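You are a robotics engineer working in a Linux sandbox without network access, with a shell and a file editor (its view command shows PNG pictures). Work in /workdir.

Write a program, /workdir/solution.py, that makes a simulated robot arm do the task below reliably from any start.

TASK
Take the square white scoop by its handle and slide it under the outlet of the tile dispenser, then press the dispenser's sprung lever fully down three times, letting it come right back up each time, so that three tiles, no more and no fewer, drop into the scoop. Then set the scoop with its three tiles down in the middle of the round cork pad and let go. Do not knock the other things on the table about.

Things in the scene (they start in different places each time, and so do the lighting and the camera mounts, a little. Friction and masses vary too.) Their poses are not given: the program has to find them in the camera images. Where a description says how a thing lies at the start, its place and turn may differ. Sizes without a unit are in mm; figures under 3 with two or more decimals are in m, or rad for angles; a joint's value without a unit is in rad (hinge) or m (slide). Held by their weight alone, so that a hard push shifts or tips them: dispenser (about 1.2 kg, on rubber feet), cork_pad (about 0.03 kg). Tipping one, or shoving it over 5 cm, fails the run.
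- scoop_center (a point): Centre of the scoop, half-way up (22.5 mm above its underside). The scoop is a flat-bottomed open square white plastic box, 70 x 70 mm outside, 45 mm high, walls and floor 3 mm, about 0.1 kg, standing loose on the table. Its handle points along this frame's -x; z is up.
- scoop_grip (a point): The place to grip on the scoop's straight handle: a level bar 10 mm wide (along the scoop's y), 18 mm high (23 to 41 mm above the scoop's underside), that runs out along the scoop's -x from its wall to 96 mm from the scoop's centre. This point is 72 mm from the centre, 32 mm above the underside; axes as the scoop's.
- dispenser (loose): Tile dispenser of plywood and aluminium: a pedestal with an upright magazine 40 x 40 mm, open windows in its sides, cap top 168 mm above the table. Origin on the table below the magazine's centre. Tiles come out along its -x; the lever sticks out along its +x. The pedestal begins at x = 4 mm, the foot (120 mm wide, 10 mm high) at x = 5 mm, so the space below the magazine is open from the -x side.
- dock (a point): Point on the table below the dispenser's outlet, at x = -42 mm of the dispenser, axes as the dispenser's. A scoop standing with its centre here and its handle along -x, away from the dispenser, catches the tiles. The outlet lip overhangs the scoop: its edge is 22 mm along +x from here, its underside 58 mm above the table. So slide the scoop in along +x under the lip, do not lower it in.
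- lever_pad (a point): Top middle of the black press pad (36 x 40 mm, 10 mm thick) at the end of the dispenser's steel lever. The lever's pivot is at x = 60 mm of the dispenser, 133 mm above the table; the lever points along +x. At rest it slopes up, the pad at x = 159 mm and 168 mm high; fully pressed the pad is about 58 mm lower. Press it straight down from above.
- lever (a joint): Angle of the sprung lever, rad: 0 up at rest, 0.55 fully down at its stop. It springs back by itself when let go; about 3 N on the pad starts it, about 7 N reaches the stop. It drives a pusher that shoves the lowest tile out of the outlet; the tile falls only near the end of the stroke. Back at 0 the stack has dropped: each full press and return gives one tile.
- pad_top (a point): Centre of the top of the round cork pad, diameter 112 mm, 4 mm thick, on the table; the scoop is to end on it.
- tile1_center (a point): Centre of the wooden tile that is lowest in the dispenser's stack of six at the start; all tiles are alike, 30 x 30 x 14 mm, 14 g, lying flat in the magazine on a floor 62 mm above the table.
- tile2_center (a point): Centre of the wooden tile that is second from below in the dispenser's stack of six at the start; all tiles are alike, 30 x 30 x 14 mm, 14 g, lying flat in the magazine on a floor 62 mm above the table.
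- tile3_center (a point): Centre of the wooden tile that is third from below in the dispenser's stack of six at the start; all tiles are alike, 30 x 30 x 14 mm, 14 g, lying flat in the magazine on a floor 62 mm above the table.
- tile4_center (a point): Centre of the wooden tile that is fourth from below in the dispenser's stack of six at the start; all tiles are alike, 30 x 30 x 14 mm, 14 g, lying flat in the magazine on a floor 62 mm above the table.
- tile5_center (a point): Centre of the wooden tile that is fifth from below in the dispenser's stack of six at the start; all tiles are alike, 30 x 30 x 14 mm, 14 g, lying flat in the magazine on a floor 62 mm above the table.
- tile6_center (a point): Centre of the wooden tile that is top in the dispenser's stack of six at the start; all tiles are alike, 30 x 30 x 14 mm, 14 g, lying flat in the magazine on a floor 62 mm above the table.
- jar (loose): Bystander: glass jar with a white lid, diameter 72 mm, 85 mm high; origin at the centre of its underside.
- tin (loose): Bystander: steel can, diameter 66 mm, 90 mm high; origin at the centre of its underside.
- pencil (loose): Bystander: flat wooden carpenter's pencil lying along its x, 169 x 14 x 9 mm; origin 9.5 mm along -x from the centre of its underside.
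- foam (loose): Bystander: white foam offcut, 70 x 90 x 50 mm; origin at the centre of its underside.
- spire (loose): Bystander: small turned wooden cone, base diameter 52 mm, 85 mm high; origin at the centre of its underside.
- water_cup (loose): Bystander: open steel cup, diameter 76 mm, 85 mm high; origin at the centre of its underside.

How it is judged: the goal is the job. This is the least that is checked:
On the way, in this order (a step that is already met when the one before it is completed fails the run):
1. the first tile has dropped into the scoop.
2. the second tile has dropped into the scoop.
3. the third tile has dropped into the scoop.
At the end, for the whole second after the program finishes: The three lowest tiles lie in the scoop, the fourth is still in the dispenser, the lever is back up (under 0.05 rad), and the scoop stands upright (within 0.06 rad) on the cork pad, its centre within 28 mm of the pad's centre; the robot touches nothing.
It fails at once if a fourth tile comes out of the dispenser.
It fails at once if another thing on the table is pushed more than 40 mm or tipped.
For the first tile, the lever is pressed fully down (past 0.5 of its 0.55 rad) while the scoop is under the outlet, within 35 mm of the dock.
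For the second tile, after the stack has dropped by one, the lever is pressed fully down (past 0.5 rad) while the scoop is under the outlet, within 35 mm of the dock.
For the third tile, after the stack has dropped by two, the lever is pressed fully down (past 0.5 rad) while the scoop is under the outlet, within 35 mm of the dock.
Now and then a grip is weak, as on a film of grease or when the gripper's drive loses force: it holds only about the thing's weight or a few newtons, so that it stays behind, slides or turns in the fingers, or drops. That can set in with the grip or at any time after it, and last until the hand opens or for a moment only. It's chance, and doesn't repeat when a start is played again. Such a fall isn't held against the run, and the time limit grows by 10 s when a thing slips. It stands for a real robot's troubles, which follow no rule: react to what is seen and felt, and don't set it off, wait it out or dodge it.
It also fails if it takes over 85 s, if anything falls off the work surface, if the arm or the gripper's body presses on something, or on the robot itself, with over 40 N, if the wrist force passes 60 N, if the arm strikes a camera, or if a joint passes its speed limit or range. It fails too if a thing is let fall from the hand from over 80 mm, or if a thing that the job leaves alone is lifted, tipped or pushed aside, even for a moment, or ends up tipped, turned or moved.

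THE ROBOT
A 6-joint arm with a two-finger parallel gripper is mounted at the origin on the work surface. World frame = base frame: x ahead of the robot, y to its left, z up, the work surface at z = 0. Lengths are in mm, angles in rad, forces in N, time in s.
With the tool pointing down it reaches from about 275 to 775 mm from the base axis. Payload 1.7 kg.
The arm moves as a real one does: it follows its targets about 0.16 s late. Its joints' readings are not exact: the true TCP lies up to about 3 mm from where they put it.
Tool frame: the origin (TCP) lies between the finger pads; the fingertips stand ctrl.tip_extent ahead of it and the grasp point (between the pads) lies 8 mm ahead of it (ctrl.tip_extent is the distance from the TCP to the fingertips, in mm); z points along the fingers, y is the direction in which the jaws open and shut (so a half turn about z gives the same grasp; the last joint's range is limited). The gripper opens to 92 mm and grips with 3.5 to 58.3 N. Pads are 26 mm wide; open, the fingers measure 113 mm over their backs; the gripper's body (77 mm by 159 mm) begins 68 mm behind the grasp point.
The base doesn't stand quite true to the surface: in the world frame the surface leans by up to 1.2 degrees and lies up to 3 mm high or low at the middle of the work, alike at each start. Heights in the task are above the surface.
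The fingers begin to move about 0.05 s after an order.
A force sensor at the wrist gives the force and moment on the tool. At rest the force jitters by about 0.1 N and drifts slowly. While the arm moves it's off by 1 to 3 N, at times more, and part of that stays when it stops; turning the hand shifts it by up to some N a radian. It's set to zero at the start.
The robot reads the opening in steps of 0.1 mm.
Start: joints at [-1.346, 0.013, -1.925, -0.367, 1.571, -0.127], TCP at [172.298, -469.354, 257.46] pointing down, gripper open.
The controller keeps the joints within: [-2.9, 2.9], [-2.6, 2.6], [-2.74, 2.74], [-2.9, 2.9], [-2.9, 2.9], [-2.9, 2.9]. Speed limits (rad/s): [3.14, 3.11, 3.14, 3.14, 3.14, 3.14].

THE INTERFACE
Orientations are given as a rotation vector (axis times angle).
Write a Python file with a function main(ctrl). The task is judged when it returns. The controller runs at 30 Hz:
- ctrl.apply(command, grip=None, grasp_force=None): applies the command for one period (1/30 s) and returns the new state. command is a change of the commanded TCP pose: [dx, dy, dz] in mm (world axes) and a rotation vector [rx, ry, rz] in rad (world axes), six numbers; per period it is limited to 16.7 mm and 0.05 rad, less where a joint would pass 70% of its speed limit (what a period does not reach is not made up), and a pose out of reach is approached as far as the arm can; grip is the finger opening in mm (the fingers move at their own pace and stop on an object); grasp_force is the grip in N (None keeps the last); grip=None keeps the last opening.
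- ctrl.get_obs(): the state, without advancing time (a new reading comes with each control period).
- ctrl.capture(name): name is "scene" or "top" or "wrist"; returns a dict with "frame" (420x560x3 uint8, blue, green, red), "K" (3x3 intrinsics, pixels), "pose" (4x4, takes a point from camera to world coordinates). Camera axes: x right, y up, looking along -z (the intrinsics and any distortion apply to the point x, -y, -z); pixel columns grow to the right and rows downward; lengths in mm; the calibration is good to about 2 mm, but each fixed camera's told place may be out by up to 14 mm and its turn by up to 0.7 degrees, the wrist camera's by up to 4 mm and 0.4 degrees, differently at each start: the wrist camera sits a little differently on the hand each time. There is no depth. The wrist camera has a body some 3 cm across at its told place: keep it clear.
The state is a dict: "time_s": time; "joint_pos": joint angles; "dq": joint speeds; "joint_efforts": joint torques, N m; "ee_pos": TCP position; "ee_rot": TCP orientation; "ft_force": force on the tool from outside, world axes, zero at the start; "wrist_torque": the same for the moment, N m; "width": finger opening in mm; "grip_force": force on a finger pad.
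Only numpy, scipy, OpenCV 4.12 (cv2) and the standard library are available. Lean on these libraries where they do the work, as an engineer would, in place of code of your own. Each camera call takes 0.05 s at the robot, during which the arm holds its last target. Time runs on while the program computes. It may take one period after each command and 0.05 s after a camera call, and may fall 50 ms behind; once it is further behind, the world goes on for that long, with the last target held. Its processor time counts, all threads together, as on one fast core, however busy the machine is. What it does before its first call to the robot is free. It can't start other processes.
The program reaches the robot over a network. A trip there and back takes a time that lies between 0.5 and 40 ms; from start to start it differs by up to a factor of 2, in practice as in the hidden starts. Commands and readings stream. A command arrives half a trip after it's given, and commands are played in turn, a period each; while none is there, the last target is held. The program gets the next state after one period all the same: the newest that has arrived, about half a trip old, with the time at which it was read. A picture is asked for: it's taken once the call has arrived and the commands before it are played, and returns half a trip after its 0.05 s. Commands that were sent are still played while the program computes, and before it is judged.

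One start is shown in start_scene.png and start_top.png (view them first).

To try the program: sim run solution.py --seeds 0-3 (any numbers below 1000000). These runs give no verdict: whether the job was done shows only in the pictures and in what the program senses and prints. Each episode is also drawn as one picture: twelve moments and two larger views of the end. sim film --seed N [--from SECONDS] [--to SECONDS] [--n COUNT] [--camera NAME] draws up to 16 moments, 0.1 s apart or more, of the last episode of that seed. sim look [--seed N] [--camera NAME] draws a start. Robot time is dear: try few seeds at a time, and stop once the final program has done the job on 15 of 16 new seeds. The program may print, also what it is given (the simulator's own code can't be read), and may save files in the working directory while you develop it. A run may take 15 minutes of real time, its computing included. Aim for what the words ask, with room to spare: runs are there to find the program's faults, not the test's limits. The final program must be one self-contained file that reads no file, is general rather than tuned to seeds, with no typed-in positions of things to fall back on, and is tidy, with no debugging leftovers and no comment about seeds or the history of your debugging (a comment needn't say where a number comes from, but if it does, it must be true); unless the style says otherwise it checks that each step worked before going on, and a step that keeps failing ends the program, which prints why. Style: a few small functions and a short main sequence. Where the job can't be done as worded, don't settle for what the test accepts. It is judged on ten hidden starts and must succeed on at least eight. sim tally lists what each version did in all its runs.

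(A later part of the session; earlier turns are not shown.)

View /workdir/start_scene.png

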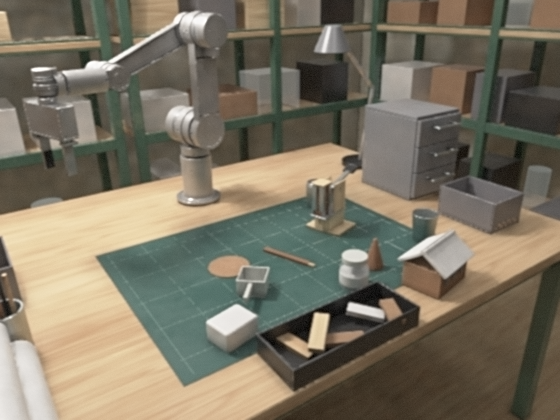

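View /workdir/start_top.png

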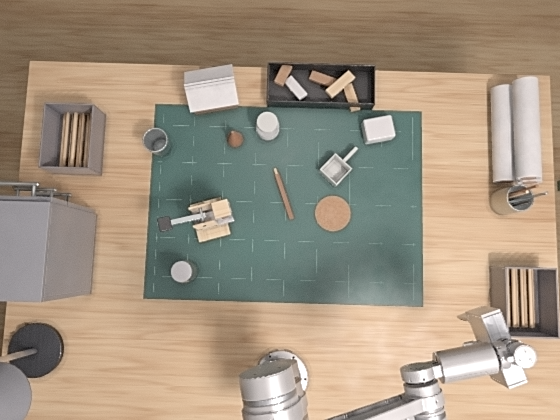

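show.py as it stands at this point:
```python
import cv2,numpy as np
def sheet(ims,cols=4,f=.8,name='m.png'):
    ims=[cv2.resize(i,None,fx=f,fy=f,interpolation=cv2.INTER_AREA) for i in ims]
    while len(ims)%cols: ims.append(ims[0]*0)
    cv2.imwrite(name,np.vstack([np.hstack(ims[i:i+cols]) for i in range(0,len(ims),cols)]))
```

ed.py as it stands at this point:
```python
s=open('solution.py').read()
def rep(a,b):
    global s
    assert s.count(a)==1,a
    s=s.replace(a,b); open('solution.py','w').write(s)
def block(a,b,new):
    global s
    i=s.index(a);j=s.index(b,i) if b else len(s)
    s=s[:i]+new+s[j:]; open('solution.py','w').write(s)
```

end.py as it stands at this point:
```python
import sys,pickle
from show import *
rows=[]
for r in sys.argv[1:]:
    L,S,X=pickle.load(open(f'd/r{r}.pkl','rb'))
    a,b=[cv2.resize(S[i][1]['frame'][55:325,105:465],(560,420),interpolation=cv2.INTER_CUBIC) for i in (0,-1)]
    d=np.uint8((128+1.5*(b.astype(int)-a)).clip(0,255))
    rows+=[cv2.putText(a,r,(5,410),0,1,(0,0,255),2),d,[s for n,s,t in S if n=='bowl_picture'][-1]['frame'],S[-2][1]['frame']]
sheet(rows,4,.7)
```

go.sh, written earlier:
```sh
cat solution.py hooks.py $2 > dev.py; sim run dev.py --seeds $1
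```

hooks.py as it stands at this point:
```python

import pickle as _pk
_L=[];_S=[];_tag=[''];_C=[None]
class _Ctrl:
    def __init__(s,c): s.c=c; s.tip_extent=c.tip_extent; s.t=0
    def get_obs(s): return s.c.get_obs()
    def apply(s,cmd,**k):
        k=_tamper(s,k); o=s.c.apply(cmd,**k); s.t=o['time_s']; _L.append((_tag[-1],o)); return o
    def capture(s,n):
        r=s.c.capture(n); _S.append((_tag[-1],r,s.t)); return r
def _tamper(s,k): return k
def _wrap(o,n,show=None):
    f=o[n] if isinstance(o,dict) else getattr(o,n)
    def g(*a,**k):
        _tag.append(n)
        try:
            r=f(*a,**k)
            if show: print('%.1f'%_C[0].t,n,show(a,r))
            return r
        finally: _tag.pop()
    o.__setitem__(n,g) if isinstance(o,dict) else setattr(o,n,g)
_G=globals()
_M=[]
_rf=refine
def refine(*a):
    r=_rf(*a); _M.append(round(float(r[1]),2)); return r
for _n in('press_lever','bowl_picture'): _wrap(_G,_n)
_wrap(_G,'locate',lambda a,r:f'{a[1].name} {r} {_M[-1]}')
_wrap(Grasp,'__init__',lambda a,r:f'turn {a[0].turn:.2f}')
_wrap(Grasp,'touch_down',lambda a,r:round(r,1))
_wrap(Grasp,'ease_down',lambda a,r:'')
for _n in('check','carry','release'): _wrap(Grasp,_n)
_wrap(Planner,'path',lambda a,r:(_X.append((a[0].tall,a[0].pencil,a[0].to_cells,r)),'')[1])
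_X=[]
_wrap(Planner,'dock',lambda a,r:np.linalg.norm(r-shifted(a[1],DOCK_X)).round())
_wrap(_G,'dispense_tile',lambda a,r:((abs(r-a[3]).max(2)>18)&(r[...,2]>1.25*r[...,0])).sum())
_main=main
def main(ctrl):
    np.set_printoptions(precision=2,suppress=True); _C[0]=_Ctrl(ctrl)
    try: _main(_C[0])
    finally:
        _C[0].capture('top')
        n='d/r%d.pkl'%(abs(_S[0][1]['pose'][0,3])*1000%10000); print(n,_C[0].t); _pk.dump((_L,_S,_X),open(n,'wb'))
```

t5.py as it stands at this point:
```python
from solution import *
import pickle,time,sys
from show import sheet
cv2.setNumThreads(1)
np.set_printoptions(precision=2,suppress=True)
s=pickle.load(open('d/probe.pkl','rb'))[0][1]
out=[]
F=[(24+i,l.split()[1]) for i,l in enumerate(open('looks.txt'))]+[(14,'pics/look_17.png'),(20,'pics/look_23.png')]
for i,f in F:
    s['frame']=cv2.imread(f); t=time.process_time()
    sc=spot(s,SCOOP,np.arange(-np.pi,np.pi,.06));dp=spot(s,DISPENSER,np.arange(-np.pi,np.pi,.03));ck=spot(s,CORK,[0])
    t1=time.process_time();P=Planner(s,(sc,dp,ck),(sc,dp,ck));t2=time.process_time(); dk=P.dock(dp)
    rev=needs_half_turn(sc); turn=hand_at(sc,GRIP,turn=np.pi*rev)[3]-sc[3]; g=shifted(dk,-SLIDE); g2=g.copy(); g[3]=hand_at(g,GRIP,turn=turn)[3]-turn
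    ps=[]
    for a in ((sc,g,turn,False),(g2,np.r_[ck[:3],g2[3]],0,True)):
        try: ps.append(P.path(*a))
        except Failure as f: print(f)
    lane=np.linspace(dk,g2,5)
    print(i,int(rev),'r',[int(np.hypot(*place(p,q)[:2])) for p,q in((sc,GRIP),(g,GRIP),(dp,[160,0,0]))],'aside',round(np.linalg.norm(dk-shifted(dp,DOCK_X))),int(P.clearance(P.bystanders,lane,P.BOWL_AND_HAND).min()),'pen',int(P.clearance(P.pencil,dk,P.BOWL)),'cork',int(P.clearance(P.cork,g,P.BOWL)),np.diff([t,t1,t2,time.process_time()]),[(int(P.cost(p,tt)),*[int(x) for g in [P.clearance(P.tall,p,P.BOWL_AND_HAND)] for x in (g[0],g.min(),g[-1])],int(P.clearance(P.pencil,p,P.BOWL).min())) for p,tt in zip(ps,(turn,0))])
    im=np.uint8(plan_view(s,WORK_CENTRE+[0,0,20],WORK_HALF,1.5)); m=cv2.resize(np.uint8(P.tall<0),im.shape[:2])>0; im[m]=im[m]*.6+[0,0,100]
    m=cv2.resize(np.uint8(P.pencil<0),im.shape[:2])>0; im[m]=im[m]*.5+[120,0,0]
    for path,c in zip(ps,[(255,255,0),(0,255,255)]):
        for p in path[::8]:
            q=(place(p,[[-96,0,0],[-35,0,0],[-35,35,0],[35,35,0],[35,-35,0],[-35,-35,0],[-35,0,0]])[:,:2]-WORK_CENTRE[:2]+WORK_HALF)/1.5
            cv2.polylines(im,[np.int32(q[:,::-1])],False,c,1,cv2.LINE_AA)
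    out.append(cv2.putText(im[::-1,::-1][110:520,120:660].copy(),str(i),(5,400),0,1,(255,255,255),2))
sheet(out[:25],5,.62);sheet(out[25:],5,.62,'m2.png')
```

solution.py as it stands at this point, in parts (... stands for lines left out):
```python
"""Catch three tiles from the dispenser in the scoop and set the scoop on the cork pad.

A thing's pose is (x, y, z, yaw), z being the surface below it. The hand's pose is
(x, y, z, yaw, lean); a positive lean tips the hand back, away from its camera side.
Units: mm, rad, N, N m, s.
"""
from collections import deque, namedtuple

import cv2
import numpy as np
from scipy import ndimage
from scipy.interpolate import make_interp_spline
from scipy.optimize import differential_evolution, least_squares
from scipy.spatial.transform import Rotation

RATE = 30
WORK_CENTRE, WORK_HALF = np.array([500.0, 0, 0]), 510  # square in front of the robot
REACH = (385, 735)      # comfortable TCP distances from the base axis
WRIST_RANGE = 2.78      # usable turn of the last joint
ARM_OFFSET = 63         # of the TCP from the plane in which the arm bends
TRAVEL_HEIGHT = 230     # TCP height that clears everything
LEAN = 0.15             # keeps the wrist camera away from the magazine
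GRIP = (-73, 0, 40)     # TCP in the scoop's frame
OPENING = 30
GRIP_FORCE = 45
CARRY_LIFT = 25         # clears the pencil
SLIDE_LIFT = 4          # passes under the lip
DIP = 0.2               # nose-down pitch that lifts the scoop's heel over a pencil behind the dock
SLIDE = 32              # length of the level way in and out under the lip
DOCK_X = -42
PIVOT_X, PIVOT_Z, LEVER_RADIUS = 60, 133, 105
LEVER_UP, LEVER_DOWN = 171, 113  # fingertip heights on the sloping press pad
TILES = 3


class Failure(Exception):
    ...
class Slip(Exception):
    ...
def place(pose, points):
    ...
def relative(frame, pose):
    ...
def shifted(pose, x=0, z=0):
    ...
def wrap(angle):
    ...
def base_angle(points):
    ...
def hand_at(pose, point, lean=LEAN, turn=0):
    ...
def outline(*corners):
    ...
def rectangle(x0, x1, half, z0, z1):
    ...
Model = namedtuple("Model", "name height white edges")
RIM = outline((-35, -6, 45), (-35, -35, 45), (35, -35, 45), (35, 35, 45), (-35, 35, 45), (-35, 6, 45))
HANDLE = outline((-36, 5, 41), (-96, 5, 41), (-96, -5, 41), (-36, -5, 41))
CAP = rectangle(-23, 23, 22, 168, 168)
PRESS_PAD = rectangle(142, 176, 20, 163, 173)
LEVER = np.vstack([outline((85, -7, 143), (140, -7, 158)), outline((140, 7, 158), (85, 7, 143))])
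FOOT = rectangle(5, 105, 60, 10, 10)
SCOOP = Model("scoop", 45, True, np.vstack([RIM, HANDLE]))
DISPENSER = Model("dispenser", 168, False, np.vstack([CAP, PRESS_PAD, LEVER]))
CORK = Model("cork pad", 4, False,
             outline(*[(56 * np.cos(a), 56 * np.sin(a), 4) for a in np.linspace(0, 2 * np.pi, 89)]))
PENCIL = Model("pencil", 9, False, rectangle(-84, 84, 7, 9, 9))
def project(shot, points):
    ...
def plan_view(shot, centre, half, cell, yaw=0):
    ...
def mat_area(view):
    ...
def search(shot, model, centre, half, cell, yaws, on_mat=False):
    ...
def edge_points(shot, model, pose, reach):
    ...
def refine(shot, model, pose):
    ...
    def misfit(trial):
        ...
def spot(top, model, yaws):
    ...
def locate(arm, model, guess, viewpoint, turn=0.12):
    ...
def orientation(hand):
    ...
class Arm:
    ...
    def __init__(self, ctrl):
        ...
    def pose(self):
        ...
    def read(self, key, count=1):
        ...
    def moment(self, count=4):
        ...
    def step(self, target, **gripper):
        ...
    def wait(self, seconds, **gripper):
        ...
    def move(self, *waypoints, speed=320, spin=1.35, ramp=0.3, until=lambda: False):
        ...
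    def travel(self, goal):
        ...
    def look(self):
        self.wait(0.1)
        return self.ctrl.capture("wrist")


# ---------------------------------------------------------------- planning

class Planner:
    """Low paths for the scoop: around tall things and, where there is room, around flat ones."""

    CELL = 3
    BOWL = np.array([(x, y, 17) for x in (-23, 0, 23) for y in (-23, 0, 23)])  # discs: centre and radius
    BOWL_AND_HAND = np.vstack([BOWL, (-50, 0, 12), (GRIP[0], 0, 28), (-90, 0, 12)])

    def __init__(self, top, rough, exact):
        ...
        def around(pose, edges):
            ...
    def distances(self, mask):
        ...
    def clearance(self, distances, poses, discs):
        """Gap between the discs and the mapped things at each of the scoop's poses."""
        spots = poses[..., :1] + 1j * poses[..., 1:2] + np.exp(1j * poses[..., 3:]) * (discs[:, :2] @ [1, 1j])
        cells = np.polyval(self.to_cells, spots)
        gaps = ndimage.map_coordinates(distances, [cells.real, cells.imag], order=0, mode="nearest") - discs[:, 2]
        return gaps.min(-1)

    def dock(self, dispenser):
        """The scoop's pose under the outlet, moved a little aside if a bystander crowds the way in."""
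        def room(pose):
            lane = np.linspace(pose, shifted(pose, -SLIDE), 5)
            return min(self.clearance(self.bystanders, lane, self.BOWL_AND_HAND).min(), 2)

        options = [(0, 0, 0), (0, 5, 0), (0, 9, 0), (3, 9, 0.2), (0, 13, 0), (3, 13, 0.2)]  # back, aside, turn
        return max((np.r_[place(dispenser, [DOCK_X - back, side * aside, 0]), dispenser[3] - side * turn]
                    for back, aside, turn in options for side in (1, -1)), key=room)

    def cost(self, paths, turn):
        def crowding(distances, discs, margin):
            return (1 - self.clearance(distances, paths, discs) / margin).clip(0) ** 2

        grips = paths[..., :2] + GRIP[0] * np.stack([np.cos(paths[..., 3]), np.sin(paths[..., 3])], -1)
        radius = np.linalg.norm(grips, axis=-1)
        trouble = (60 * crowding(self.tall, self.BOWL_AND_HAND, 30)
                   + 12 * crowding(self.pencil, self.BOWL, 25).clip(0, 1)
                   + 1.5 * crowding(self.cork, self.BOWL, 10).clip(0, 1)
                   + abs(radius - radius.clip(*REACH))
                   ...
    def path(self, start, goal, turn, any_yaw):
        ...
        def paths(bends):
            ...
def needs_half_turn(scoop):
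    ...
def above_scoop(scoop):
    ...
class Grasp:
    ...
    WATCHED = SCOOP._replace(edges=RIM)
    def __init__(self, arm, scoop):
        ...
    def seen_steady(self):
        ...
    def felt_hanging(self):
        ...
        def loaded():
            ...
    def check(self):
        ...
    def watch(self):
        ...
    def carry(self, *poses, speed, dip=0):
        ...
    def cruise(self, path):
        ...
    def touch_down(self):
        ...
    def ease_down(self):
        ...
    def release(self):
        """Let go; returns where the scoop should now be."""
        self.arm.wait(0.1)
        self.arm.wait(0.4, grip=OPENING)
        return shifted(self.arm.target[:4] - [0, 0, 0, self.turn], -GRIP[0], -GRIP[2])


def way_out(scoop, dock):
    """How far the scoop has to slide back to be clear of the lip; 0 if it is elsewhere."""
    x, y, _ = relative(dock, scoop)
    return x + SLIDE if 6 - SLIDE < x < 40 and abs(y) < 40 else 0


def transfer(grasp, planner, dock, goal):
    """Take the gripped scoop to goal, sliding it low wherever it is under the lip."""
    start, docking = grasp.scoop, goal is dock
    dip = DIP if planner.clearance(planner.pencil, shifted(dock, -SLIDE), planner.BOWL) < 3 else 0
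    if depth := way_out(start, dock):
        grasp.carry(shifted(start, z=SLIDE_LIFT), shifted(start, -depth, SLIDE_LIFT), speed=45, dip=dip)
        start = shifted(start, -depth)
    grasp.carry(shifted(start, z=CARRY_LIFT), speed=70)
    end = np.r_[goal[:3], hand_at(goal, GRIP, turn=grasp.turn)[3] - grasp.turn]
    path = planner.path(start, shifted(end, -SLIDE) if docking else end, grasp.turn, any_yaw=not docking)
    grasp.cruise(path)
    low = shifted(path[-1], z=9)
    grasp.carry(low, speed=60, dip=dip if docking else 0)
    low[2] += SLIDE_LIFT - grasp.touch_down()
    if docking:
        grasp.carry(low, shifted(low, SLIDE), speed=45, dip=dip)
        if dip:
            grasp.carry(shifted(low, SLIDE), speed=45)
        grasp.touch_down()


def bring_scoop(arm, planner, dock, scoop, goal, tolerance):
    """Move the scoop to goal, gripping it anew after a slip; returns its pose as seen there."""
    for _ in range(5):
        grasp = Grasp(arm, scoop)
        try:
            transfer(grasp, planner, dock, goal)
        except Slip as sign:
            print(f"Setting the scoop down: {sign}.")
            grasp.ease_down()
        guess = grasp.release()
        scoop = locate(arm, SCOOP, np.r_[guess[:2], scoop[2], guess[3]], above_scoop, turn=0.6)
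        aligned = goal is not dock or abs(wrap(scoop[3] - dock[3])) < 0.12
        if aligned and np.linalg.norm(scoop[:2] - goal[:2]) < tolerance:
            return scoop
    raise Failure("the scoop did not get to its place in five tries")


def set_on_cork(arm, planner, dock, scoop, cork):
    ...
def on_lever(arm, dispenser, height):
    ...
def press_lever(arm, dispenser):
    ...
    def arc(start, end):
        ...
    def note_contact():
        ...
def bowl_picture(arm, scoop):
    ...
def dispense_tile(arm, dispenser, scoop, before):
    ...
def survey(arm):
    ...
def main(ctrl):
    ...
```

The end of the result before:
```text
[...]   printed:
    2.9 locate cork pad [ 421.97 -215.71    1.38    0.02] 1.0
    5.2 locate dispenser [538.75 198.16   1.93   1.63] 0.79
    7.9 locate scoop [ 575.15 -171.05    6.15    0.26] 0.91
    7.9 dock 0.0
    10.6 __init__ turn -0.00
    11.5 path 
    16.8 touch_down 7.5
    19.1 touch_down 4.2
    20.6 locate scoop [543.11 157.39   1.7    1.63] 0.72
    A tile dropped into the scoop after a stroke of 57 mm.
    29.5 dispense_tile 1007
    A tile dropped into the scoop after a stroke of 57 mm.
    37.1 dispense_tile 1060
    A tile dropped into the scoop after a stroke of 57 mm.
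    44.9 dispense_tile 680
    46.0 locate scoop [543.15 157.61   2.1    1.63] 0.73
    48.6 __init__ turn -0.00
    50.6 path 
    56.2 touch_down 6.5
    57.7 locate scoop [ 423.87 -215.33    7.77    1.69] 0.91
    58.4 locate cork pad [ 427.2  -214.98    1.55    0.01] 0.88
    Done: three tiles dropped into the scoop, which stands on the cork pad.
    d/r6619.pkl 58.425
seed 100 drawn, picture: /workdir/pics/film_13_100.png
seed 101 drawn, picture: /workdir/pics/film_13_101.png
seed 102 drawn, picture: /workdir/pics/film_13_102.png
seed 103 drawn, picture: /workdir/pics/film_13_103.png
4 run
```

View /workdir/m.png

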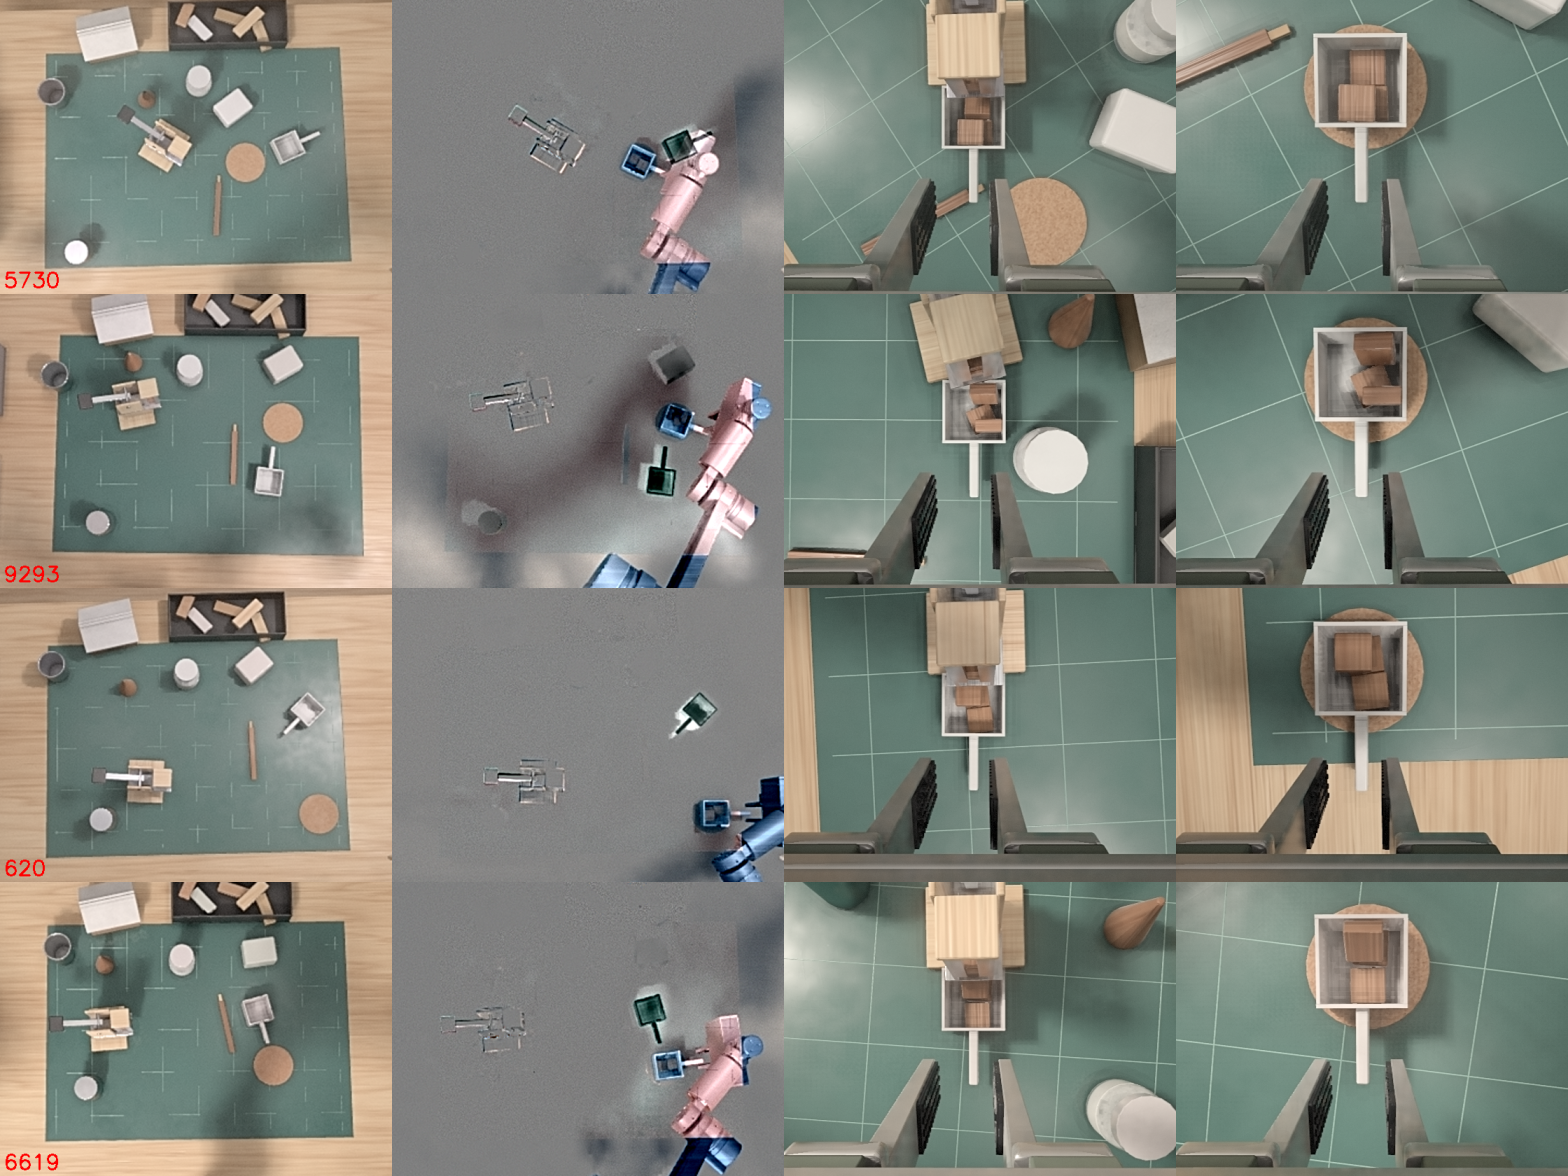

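```bash
cd /workdir; sim run solution.py --seeds 104-109; sim film --seed 104 --camera top --n 2; python3 -c "
import cv2,glob,os
f=max(glob.glob('pics/*'),key=os.path.getmtime);print(f,cv2.imread(f).shape)"
```

```text
seed 104: ran (60.15 s, 1.32 s of it while the program computed)
  peaks (forces smoothed over 0.04 s; joint_speed as a share of its limit): {'wrist_N': 13.56, 'joint_speed': 0.38}
  printed:
    A tile dropped into the scoop after a stroke of 57 mm.
    A tile dropped into the scoop after a stroke of 57 mm.
    A tile dropped into the scoop after a stroke of 57 mm.
    Done: three tiles dropped into the scoop, which stands on the cork pad.
seed 105: ran (63.05 s, 1.31 s of it while the program computed)
  peaks (forces smoothed over 0.04 s; joint_speed as a share of its limit): {'wrist_N': 13.49, 'joint_speed': 0.43}
  printed:
    A tile dropped into the scoop after a stroke of 58 mm.
    A tile dropped into the scoop after a stroke of 59 mm.
    A tile dropped into the scoop after a stroke of 59 mm.
    Done: three tiles dropped into the scoop, which stands on the cork pad.
seed 106: ran (61.76 s, 1.45 s of it while the program computed)
  peaks (forces smoothed over 0.04 s; joint_speed as a share of its limit): {'wrist_N': 19.65, 'joint_speed': 0.42}
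  printed:
    A tile dropped into the scoop after a stroke of 58 mm.
    A tile dropped into the scoop after a stroke of 58 mm.
    A tile dropped into the scoop after a stroke of 58 mm.
    Done: three tiles dropped into the scoop, which stands on the cork pad.
seed 107: ran (59.43 s, 1.38 s of it while the program computed)
  peaks (forces smoothed over 0.04 s; joint_speed as a share of its limit): {'wrist_N': 13.49, 'joint_speed': 0.32}
  printed:
    A tile dropped into the scoop after a stroke of 58 mm.
    A tile dropped into the scoop after a stroke of 58 mm.
    A tile dropped into the scoop after a stroke of 58 mm.
    Done: three tiles dropped into the scoop, which stands on the cork pad.
seed 108: ran (61.91 s, 1.38 s of it while the program computed)
  peaks (forces smoothed over 0.04 s; joint_speed as a share of its limit): {'wrist_N': 12.88, 'joint_speed': 0.41}
  printed:
    A tile dropped into the scoop after a stroke of 57 mm.
    A tile dropped into the scoop after a stroke of 57 mm.
    A tile dropped into the scoop after a stroke of 57 mm.
    Setting the scoop down: the grip has gone weak.
    Done: three tiles dropped into the scoop, which stands on the cork pad.
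seed 109: ran (59.67 s, 1.39 s of it while the program computed)
  peaks (forces smoothed over 0.04 s; joint_speed as a share of its limit): {'wrist_N': 11.74, 'joint_speed': 0.43}
  printed:
    A tile dropped into the scoop after a stroke of 58 mm.
    A tile dropped into the scoop after a stroke of 58 mm.
    A tile dropped into the scoop after a stroke of 60 mm.
    Done: three tiles dropped into the scoop, which stands on the cork pad.
seed 104 drawn, picture: /workdir/pics/film_19_104.png
seed 105 drawn, picture: /workdir/pics/film_19_105.png
seed 106 drawn, picture: /workdir/pics/film_19_106.png
seed 107 drawn, picture: /workdir/pics/film_19_107.png
seed 108 drawn, picture: /workdir/pics/film_19_108.png
seed 109 drawn, picture: /workdir/pics/film_19_109.png
6 run
picture: /workdir/pics/part_0_104.png
pics/part_0_104.png (450, 1200, 3)
```

```bash
cd /workdir; cat > end2.py <<'E'
import sys,subprocess,glob,os
from show import *
rows=[]
for s in sys.argv[1:]:
    f=subprocess.check_output(f'sim film --seed {s} --camera top --n 2'.split(),text=True).split()[-1]; im=cv2.imread(f)
    a,b=[cv2.resize(x[60:348,112:498],(560,420),interpolation=cv2.INTER_CUBIC) for x in (im[:,:600],im[:,600:])]
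    d=np.uint8((128+1.5*(b.astype(int)-a)).clip(0,255))
    w=cv2.imread(max(glob.glob(f'pics/film_*_{s}.png'),key=os.path.getmtime))[675:,:600]
    rows+=[cv2.putText(a,s,(5,410),0,1,(0,0,255),2),d,cv2.resize(w[20:260,130:450],(560,420),interpolation=cv2.INTER_CUBIC)]
sheet(rows,6,.58)
E
python3 end2.py 104 105 106 107 108 109
```

View /workdir/m.png

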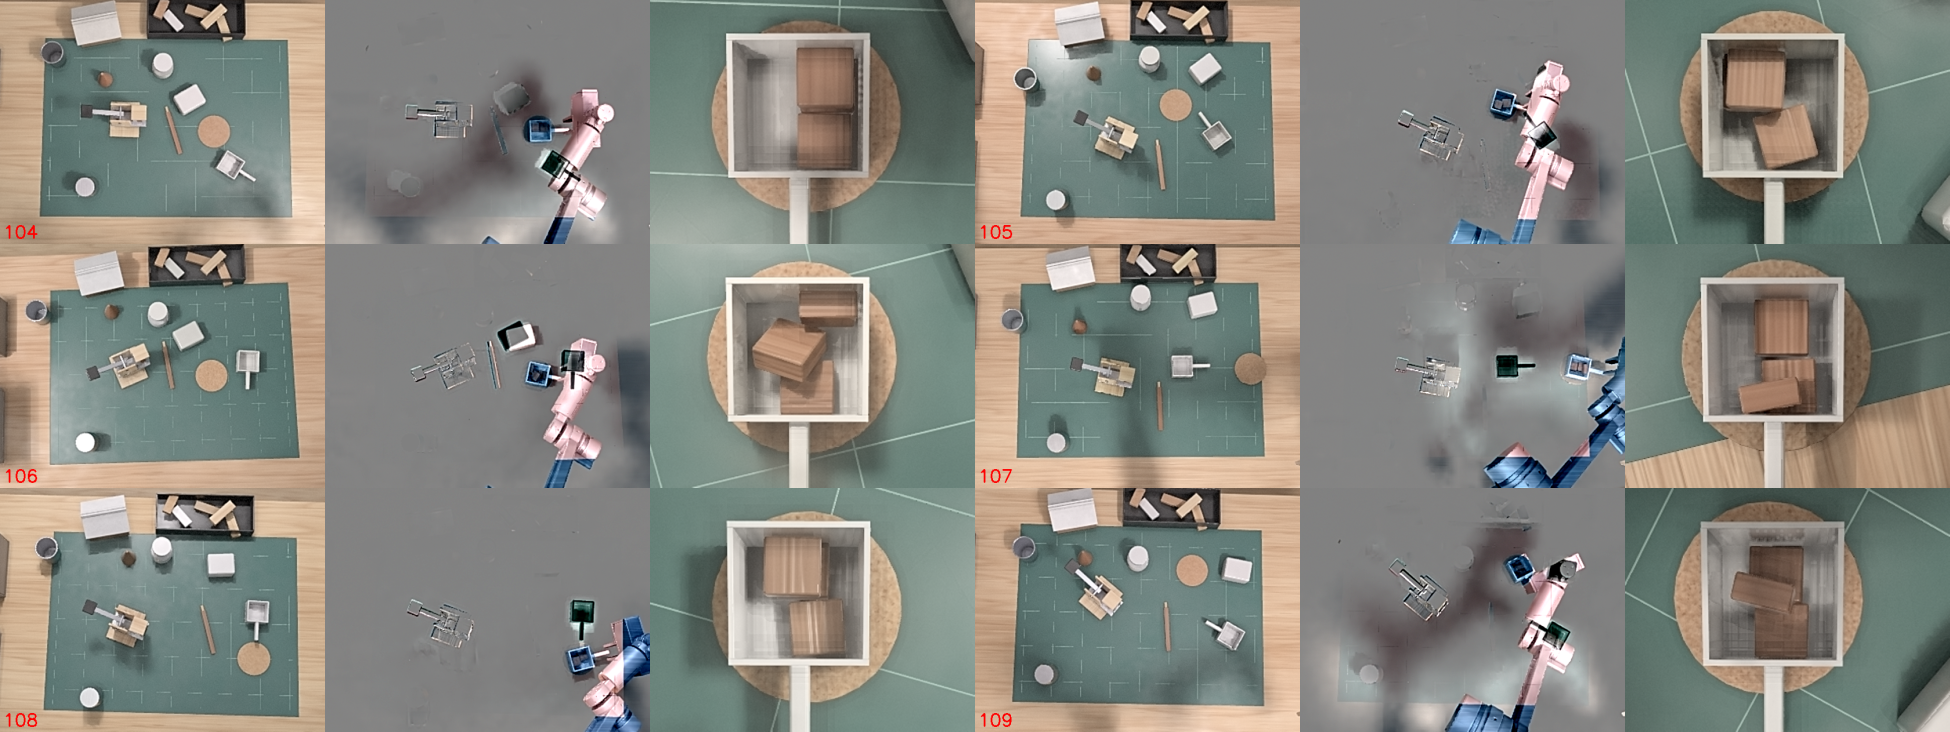

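```bash
cd /workdir; a=$(sim film --seed 106 --camera wrist --from 15 --to 26 --n 12 | cut -d' ' -f2); cp $a m.png;  a=$(sim film --seed 106 --camera wrist --from 48 --to 57 --n 12 | cut -d' ' -f2); cp $a m2.png
```

View /workdir/m.png

View /workdir/m2.png

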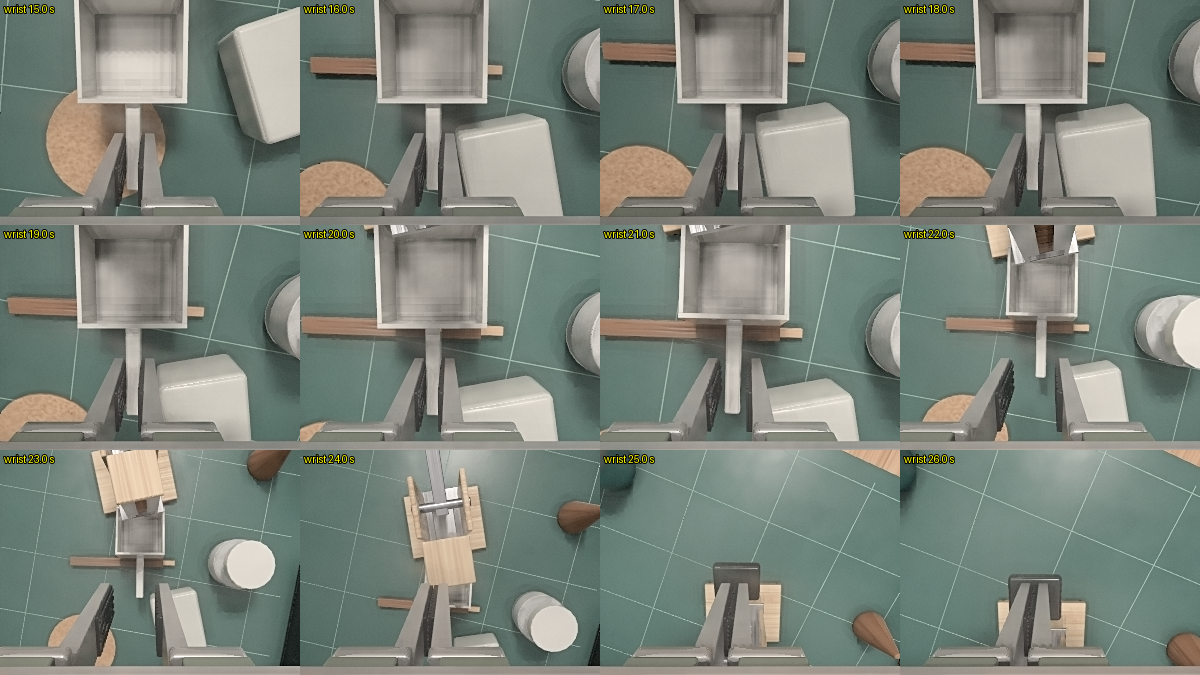

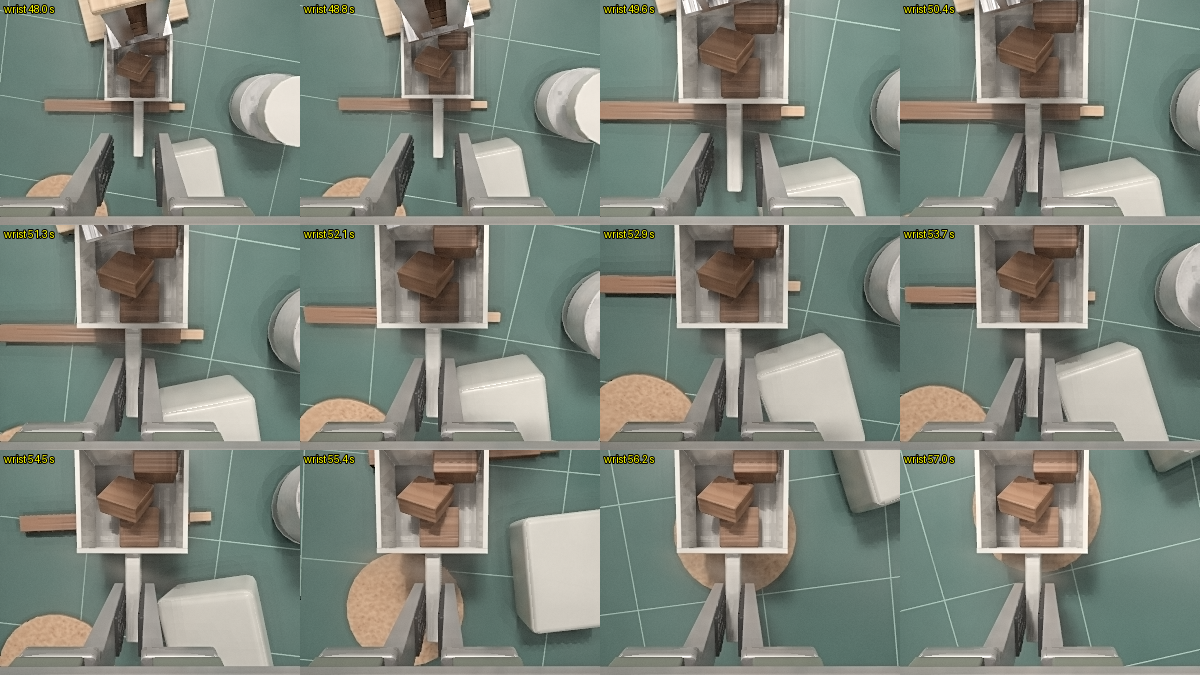

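```bash
cd /workdir; cp solution.py v2.py; python3 - <<'E'
from ed import *
rep("SLIDE = 32              # length of the level way in and out under the lip\n","")
block('    def dock(self, dispenser):','    def cost(','''    def dock(self, dispenser):
        """The way under the outlet: square on, unless a bystander crowds it."""
        def in_world(pose):
            return np.r_[place(dispenser, pose[:3]), dispenser[3] + pose[3]]

        def trouble(option):
            lane = np.linspace(*map(in_world, option), 5)
            gaps = np.array([self.clearance(self.bystanders, lane, self.BOWL_AND_HAND).min(),
                             self.clearance(self.pencil, lane[0], self.BOWL)])
            askew = abs(option.pose - [DOCK_X, 0, 0, 0]) @ [1, 1, 0, 30] + 0.1 * abs(option.entry[1])
            return ((4 - gaps).clip(0) ** 2).sum() + askew

        return Dock(*map(in_world, min(DOCK_OPTIONS, key=trouble)))

''')
rep('class Planner:','''Dock = namedtuple("Dock", "pose entry")  # the scoop under the outlet, and just clear of the lip


def dock_options():
    """Docks, in the dispenser's frame, that catch the tiles and keep off the pedestal."""
    for x, y, yaw in product(DOCK_X + np.arange(-6, 7, 3), np.arange(-16, 17, 4), np.linspace(-0.4, 0.4, 9)):
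        pose = np.array([x, y, 0, yaw])
        off_centre = max(abs(relative(pose, [tile_x, 0, 0])[1]) for tile_x in (-25, -45))
        if off_centre < 13.5 and place(pose, RIM[:, :3])[:, 0].max() < 0:
            slide = 50 - min(relative(pose, [-23, side, 0])[0] for side in (-26, 26))
            yield from (Dock(pose, np.r_[place(pose, [-slide, aside, 0]), yaw]) for aside in (-25, 0, 25))


DOCK_OPTIONS = list(dock_options())


class Planner:''')
rep("from collections import deque, namedtuple\n","from collections import deque, namedtuple\nfrom itertools import product\n")
block('def way_out','def bring_scoop','''def way_out(scoop, dock):
    """The pose to which a scoop under the lip has to slide back; None if it is clear of the lip."""
    x, y, _ = relative(dock.entry, scoop)
    if 6 < x < 80 and abs(y) < 60:
        return np.r_[dock.entry[:2], scoop[2:]]
    return None


def transfer(grasp, planner, dock, goal):
    """Take the gripped scoop to goal, sliding it low wherever it is under the lip."""
    start, docking = grasp.scoop, goal is dock.pose
    dip = DIP if planner.clearance(planner.pencil, dock.entry, planner.BOWL) < 3 else 0
    if (clear := way_out(start, dock)) is not None:
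        grasp.carry(shifted(start, z=SLIDE_LIFT), shifted(clear, z=SLIDE_LIFT), speed=45, dip=dip)
        start = clear
    grasp.carry(shifted(start, z=CARRY_LIFT), speed=70)
    end = dock.entry if docking else goal
    end = np.r_[end[:3], hand_at(end, GRIP, turn=grasp.turn)[3] - grasp.turn]
    path = planner.path(start, end, grasp.turn, any_yaw=not docking)
    grasp.cruise(path)
    low = shifted(path[-1], z=9)
    grasp.carry(low, speed=60, dip=dip if docking else 0)
    low[2] += SLIDE_LIFT - grasp.touch_down()
    if docking:
        under = np.r_[goal[:2], low[2:]]
        grasp.carry(low, under, speed=45, dip=dip)
        if dip:
            grasp.carry(under, speed=45)
        grasp.touch_down()


''')
rep("goal is not dock or abs(wrap(scoop[3] - dock[3]))","goal is not dock.pose or abs(wrap(scoop[3] - goal[3]))")
E
sed -i "s/np.linalg.norm(r-shifted(a\[1\],DOCK_X)).round()/(relative(a[1],r.pose),round(r.pose[3]-a[1][3],2),relative(r.pose,r.entry))/" hooks.py
for s in 106 101; do sim look --seed $s --camera top; done >> looks.txt
sed -i 's/dk=P.dock(dp)/dk,en=P.dock(dp);t2b=time.process_time()/; s/g=shifted(dk,-SLIDE)/g=en.copy()/; s/round(np.linalg.norm(dk-shifted(dp,DOCK_X)))/relative(dp,dk)[:2].round(),round(dk[3]-dp[3],1),relative(dk,en)[:2].round()/; s/\[t,t1,t2,/[t,t1,t2,t2b,/' t5.py
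OPENBLAS_NUM_THREADS=1 python3 t5.py | grep -v -E 'aside \[-42\. +-?0\.\] -?0.0 \[-31\. +-?0\.\]'; sh go.sh 106 | tee o.txt; sh go.sh 69 | tee -a o.txt;  python3 end.py $(grep -o 'd/r[0-9]*' o.txt | cut -c4-)
```

View /workdir/m.png

```text
35 0 r [528, 671, 599] aside [-42.  -0.] -0.1 [-34.  25.] 8 pen 189 cork 268 [0.59 0.15 0.04 0.78] [(1820, 251, 9, 9, 19), (891, 9, 9, 58, 25)]
56 1 r [641, 683, 623] aside [-42.   0.] -0.1 [-34.  25.] 7 pen 83 cork 162 [0.58 0.15 0.04 0.67] [(1546, 92, 7, 7, 23), (790, 7, 7, 135, 26)]
69 0 r [555, 632, 612] aside [-42.  12.] -0.2 [-34.  25.] -2 pen 227 cork 238 [0.71 0.15 0.04 0.76] [(2146, 223, 7, 7, 31), (1509, 7, 7, 90, 9)]
72 0 r [564, 585, 560] aside [-45.   0.] -0.3 [-37.  25.] -5 pen -6 cork 65 [0.57 0.17 0.04 0.58] [(3555, 122, 7, 7, -29), (1867, 7, 7, 81, -29)]
73 1 r [553, 666, 699] aside [-42.  -0.] -0.1 [-34.  25.] 8 pen 149 cork 193 [0.64 0.16 0.04 0.8 ] [(1824, 183, 7, 7, 23), (874, 7, 7, 67, 22)]
20 1 r [709, 638, 703] aside [-42.  12.] -0.1 [-32.   0.] 4 pen 247 cork 354 [0.67 0.14 0.04 0.66] [(2862, 103, 4, 4, 23), (1336, 4, 4, 274, 29)]
seed 106: stopped at 11.57 s: the program stopped with an error, or used up its computing time (11.57 s, 0.9 s of it while the program computed)
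  peaks (forces smoothed over 0.04 s; joint_speed as a share of its limit): {'wrist_N': 1.41, 'joint_speed': 0.34}
  printed:
    Traceback (most recent call last):
      File "/workdir/dev.py", line 683, in main
        try: _main(_C[0])
             ~~~~~^^^^^^^
      File "/workdir/dev.py", line 635, in main
        scoop = bring_scoop(arm, planner, dock, scoop, dock, tolerance=9)
      File "/workdir/dev.py", line 532, in bring_scoop
        transfer(grasp, planner, dock, goal)
        ~~~~~~~~^^^^^^^^^^^^^^^^^^^^^^^^^^^^
      File "/workdir/dev.py", line 513, in transfer
        end = np.r_[end[:3], hand_at(end, GRIP, turn=grasp.turn)[3] - grasp.turn]
                             ~~~~~~~^^^^^^^^^^^^^^^^^^^^^^^^^^^^
      File "/workdir/dev.py", line 73, in hand_at
        position = place(pose, point)
      File "/workdir/dev.py", line 48, in place
        return Rotation.from_euler("z", pose[3]).apply(points) + pose[:3]
                                        ~~~~^^^
    IndexError: tuple index out of range
    2.9 locate cork pad [ 512.2  -141.76    3.37    0.01] 0.99
    5.1 locate dispenser [568.82 100.89   3.65   1.96] 0.67
    7.9 locate scoop [ 552.69 -266.3     9.41   -0.08] 0.83
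    7.9 dock (array([-45.,   4.,   0.]), np.float64(-0.3), array([-35.48,  25.  ,   0.  ]))
    10.6 __init__ turn 0.00
    d/r3819.pkl 11.5167
seed 106 drawn, picture: /workdir/pics/film_20_106.png
1 run
seed 69: stopped at 14.26 s: the program stopped with an error, or used up its computing time (14.26 s, 1.03 s of it while the program computed)
  peaks (forces smoothed over 0.04 s; joint_speed as a share of its limit): {'wrist_N': 2.81, 'joint_speed': 0.35}
  printed:
    Traceback (most recent call last):
      File "/workdir/dev.py", line 683, in main
        try: _main(_C[0])
             ~~~~~^^^^^^^
      File "/workdir/dev.py", line 635, in main
        scoop = bring_scoop(arm, planner, dock, scoop, dock, tolerance=9)
      File "/workdir/dev.py", line 532, in bring_scoop
        transfer(grasp, planner, dock, goal)
        ~~~~~~~~^^^^^^^^^^^^^^^^^^^^^^^^^^^^
      File "/workdir/dev.py", line 513, in transfer
        end = np.r_[end[:3], hand_at(end, GRIP, turn=grasp.turn)[3] - grasp.turn]
                             ~~~~~~~^^^^^^^^^^^^^^^^^^^^^^^^^^^^
      File "/workdir/dev.py", line 73, in hand_at
        position = place(pose, point)
      File "/workdir/dev.py", line 48, in place
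        return Rotation.from_euler("z", pose[3]).apply(points) + pose[:3]
                                        ~~~~^^^
    IndexError: tuple index out of range
    2.9 locate cork pad [ 564.08 -257.3     4.69   -0.02] 0.97
    5.2 locate dispenser [596.39 173.85   2.97   2.04] 0.66
    10.6 locate scoop [ 323.98 -348.84    6.2     2.84] 1.0
    10.6 dock (array([-42.,  12.,   0.]), np.float64(-0.2), array([-34.16,  25.  ,   0.  ]))
    13.4 __init__ turn -6.28
    d/r5946.pkl 14.2
seed 69 drawn, picture: /workdir/pics/film_21_69.png
1 run
Traceback (most recent call last):
  File "/workdir/end.py", line 8, in <module>
    rows+=[cv2.putText(a,r,(5,410),0,1,(0,0,255),2),d,[s for n,s,t in S if n=='bowl_picture'][-1]['frame'],S[-2][1]['frame']]
                                                      ~~~~~~~~~~~~~~~~~~~~~~~~~~~~~~~~~~~~~~~^^^^
IndexError: list index out of range
```

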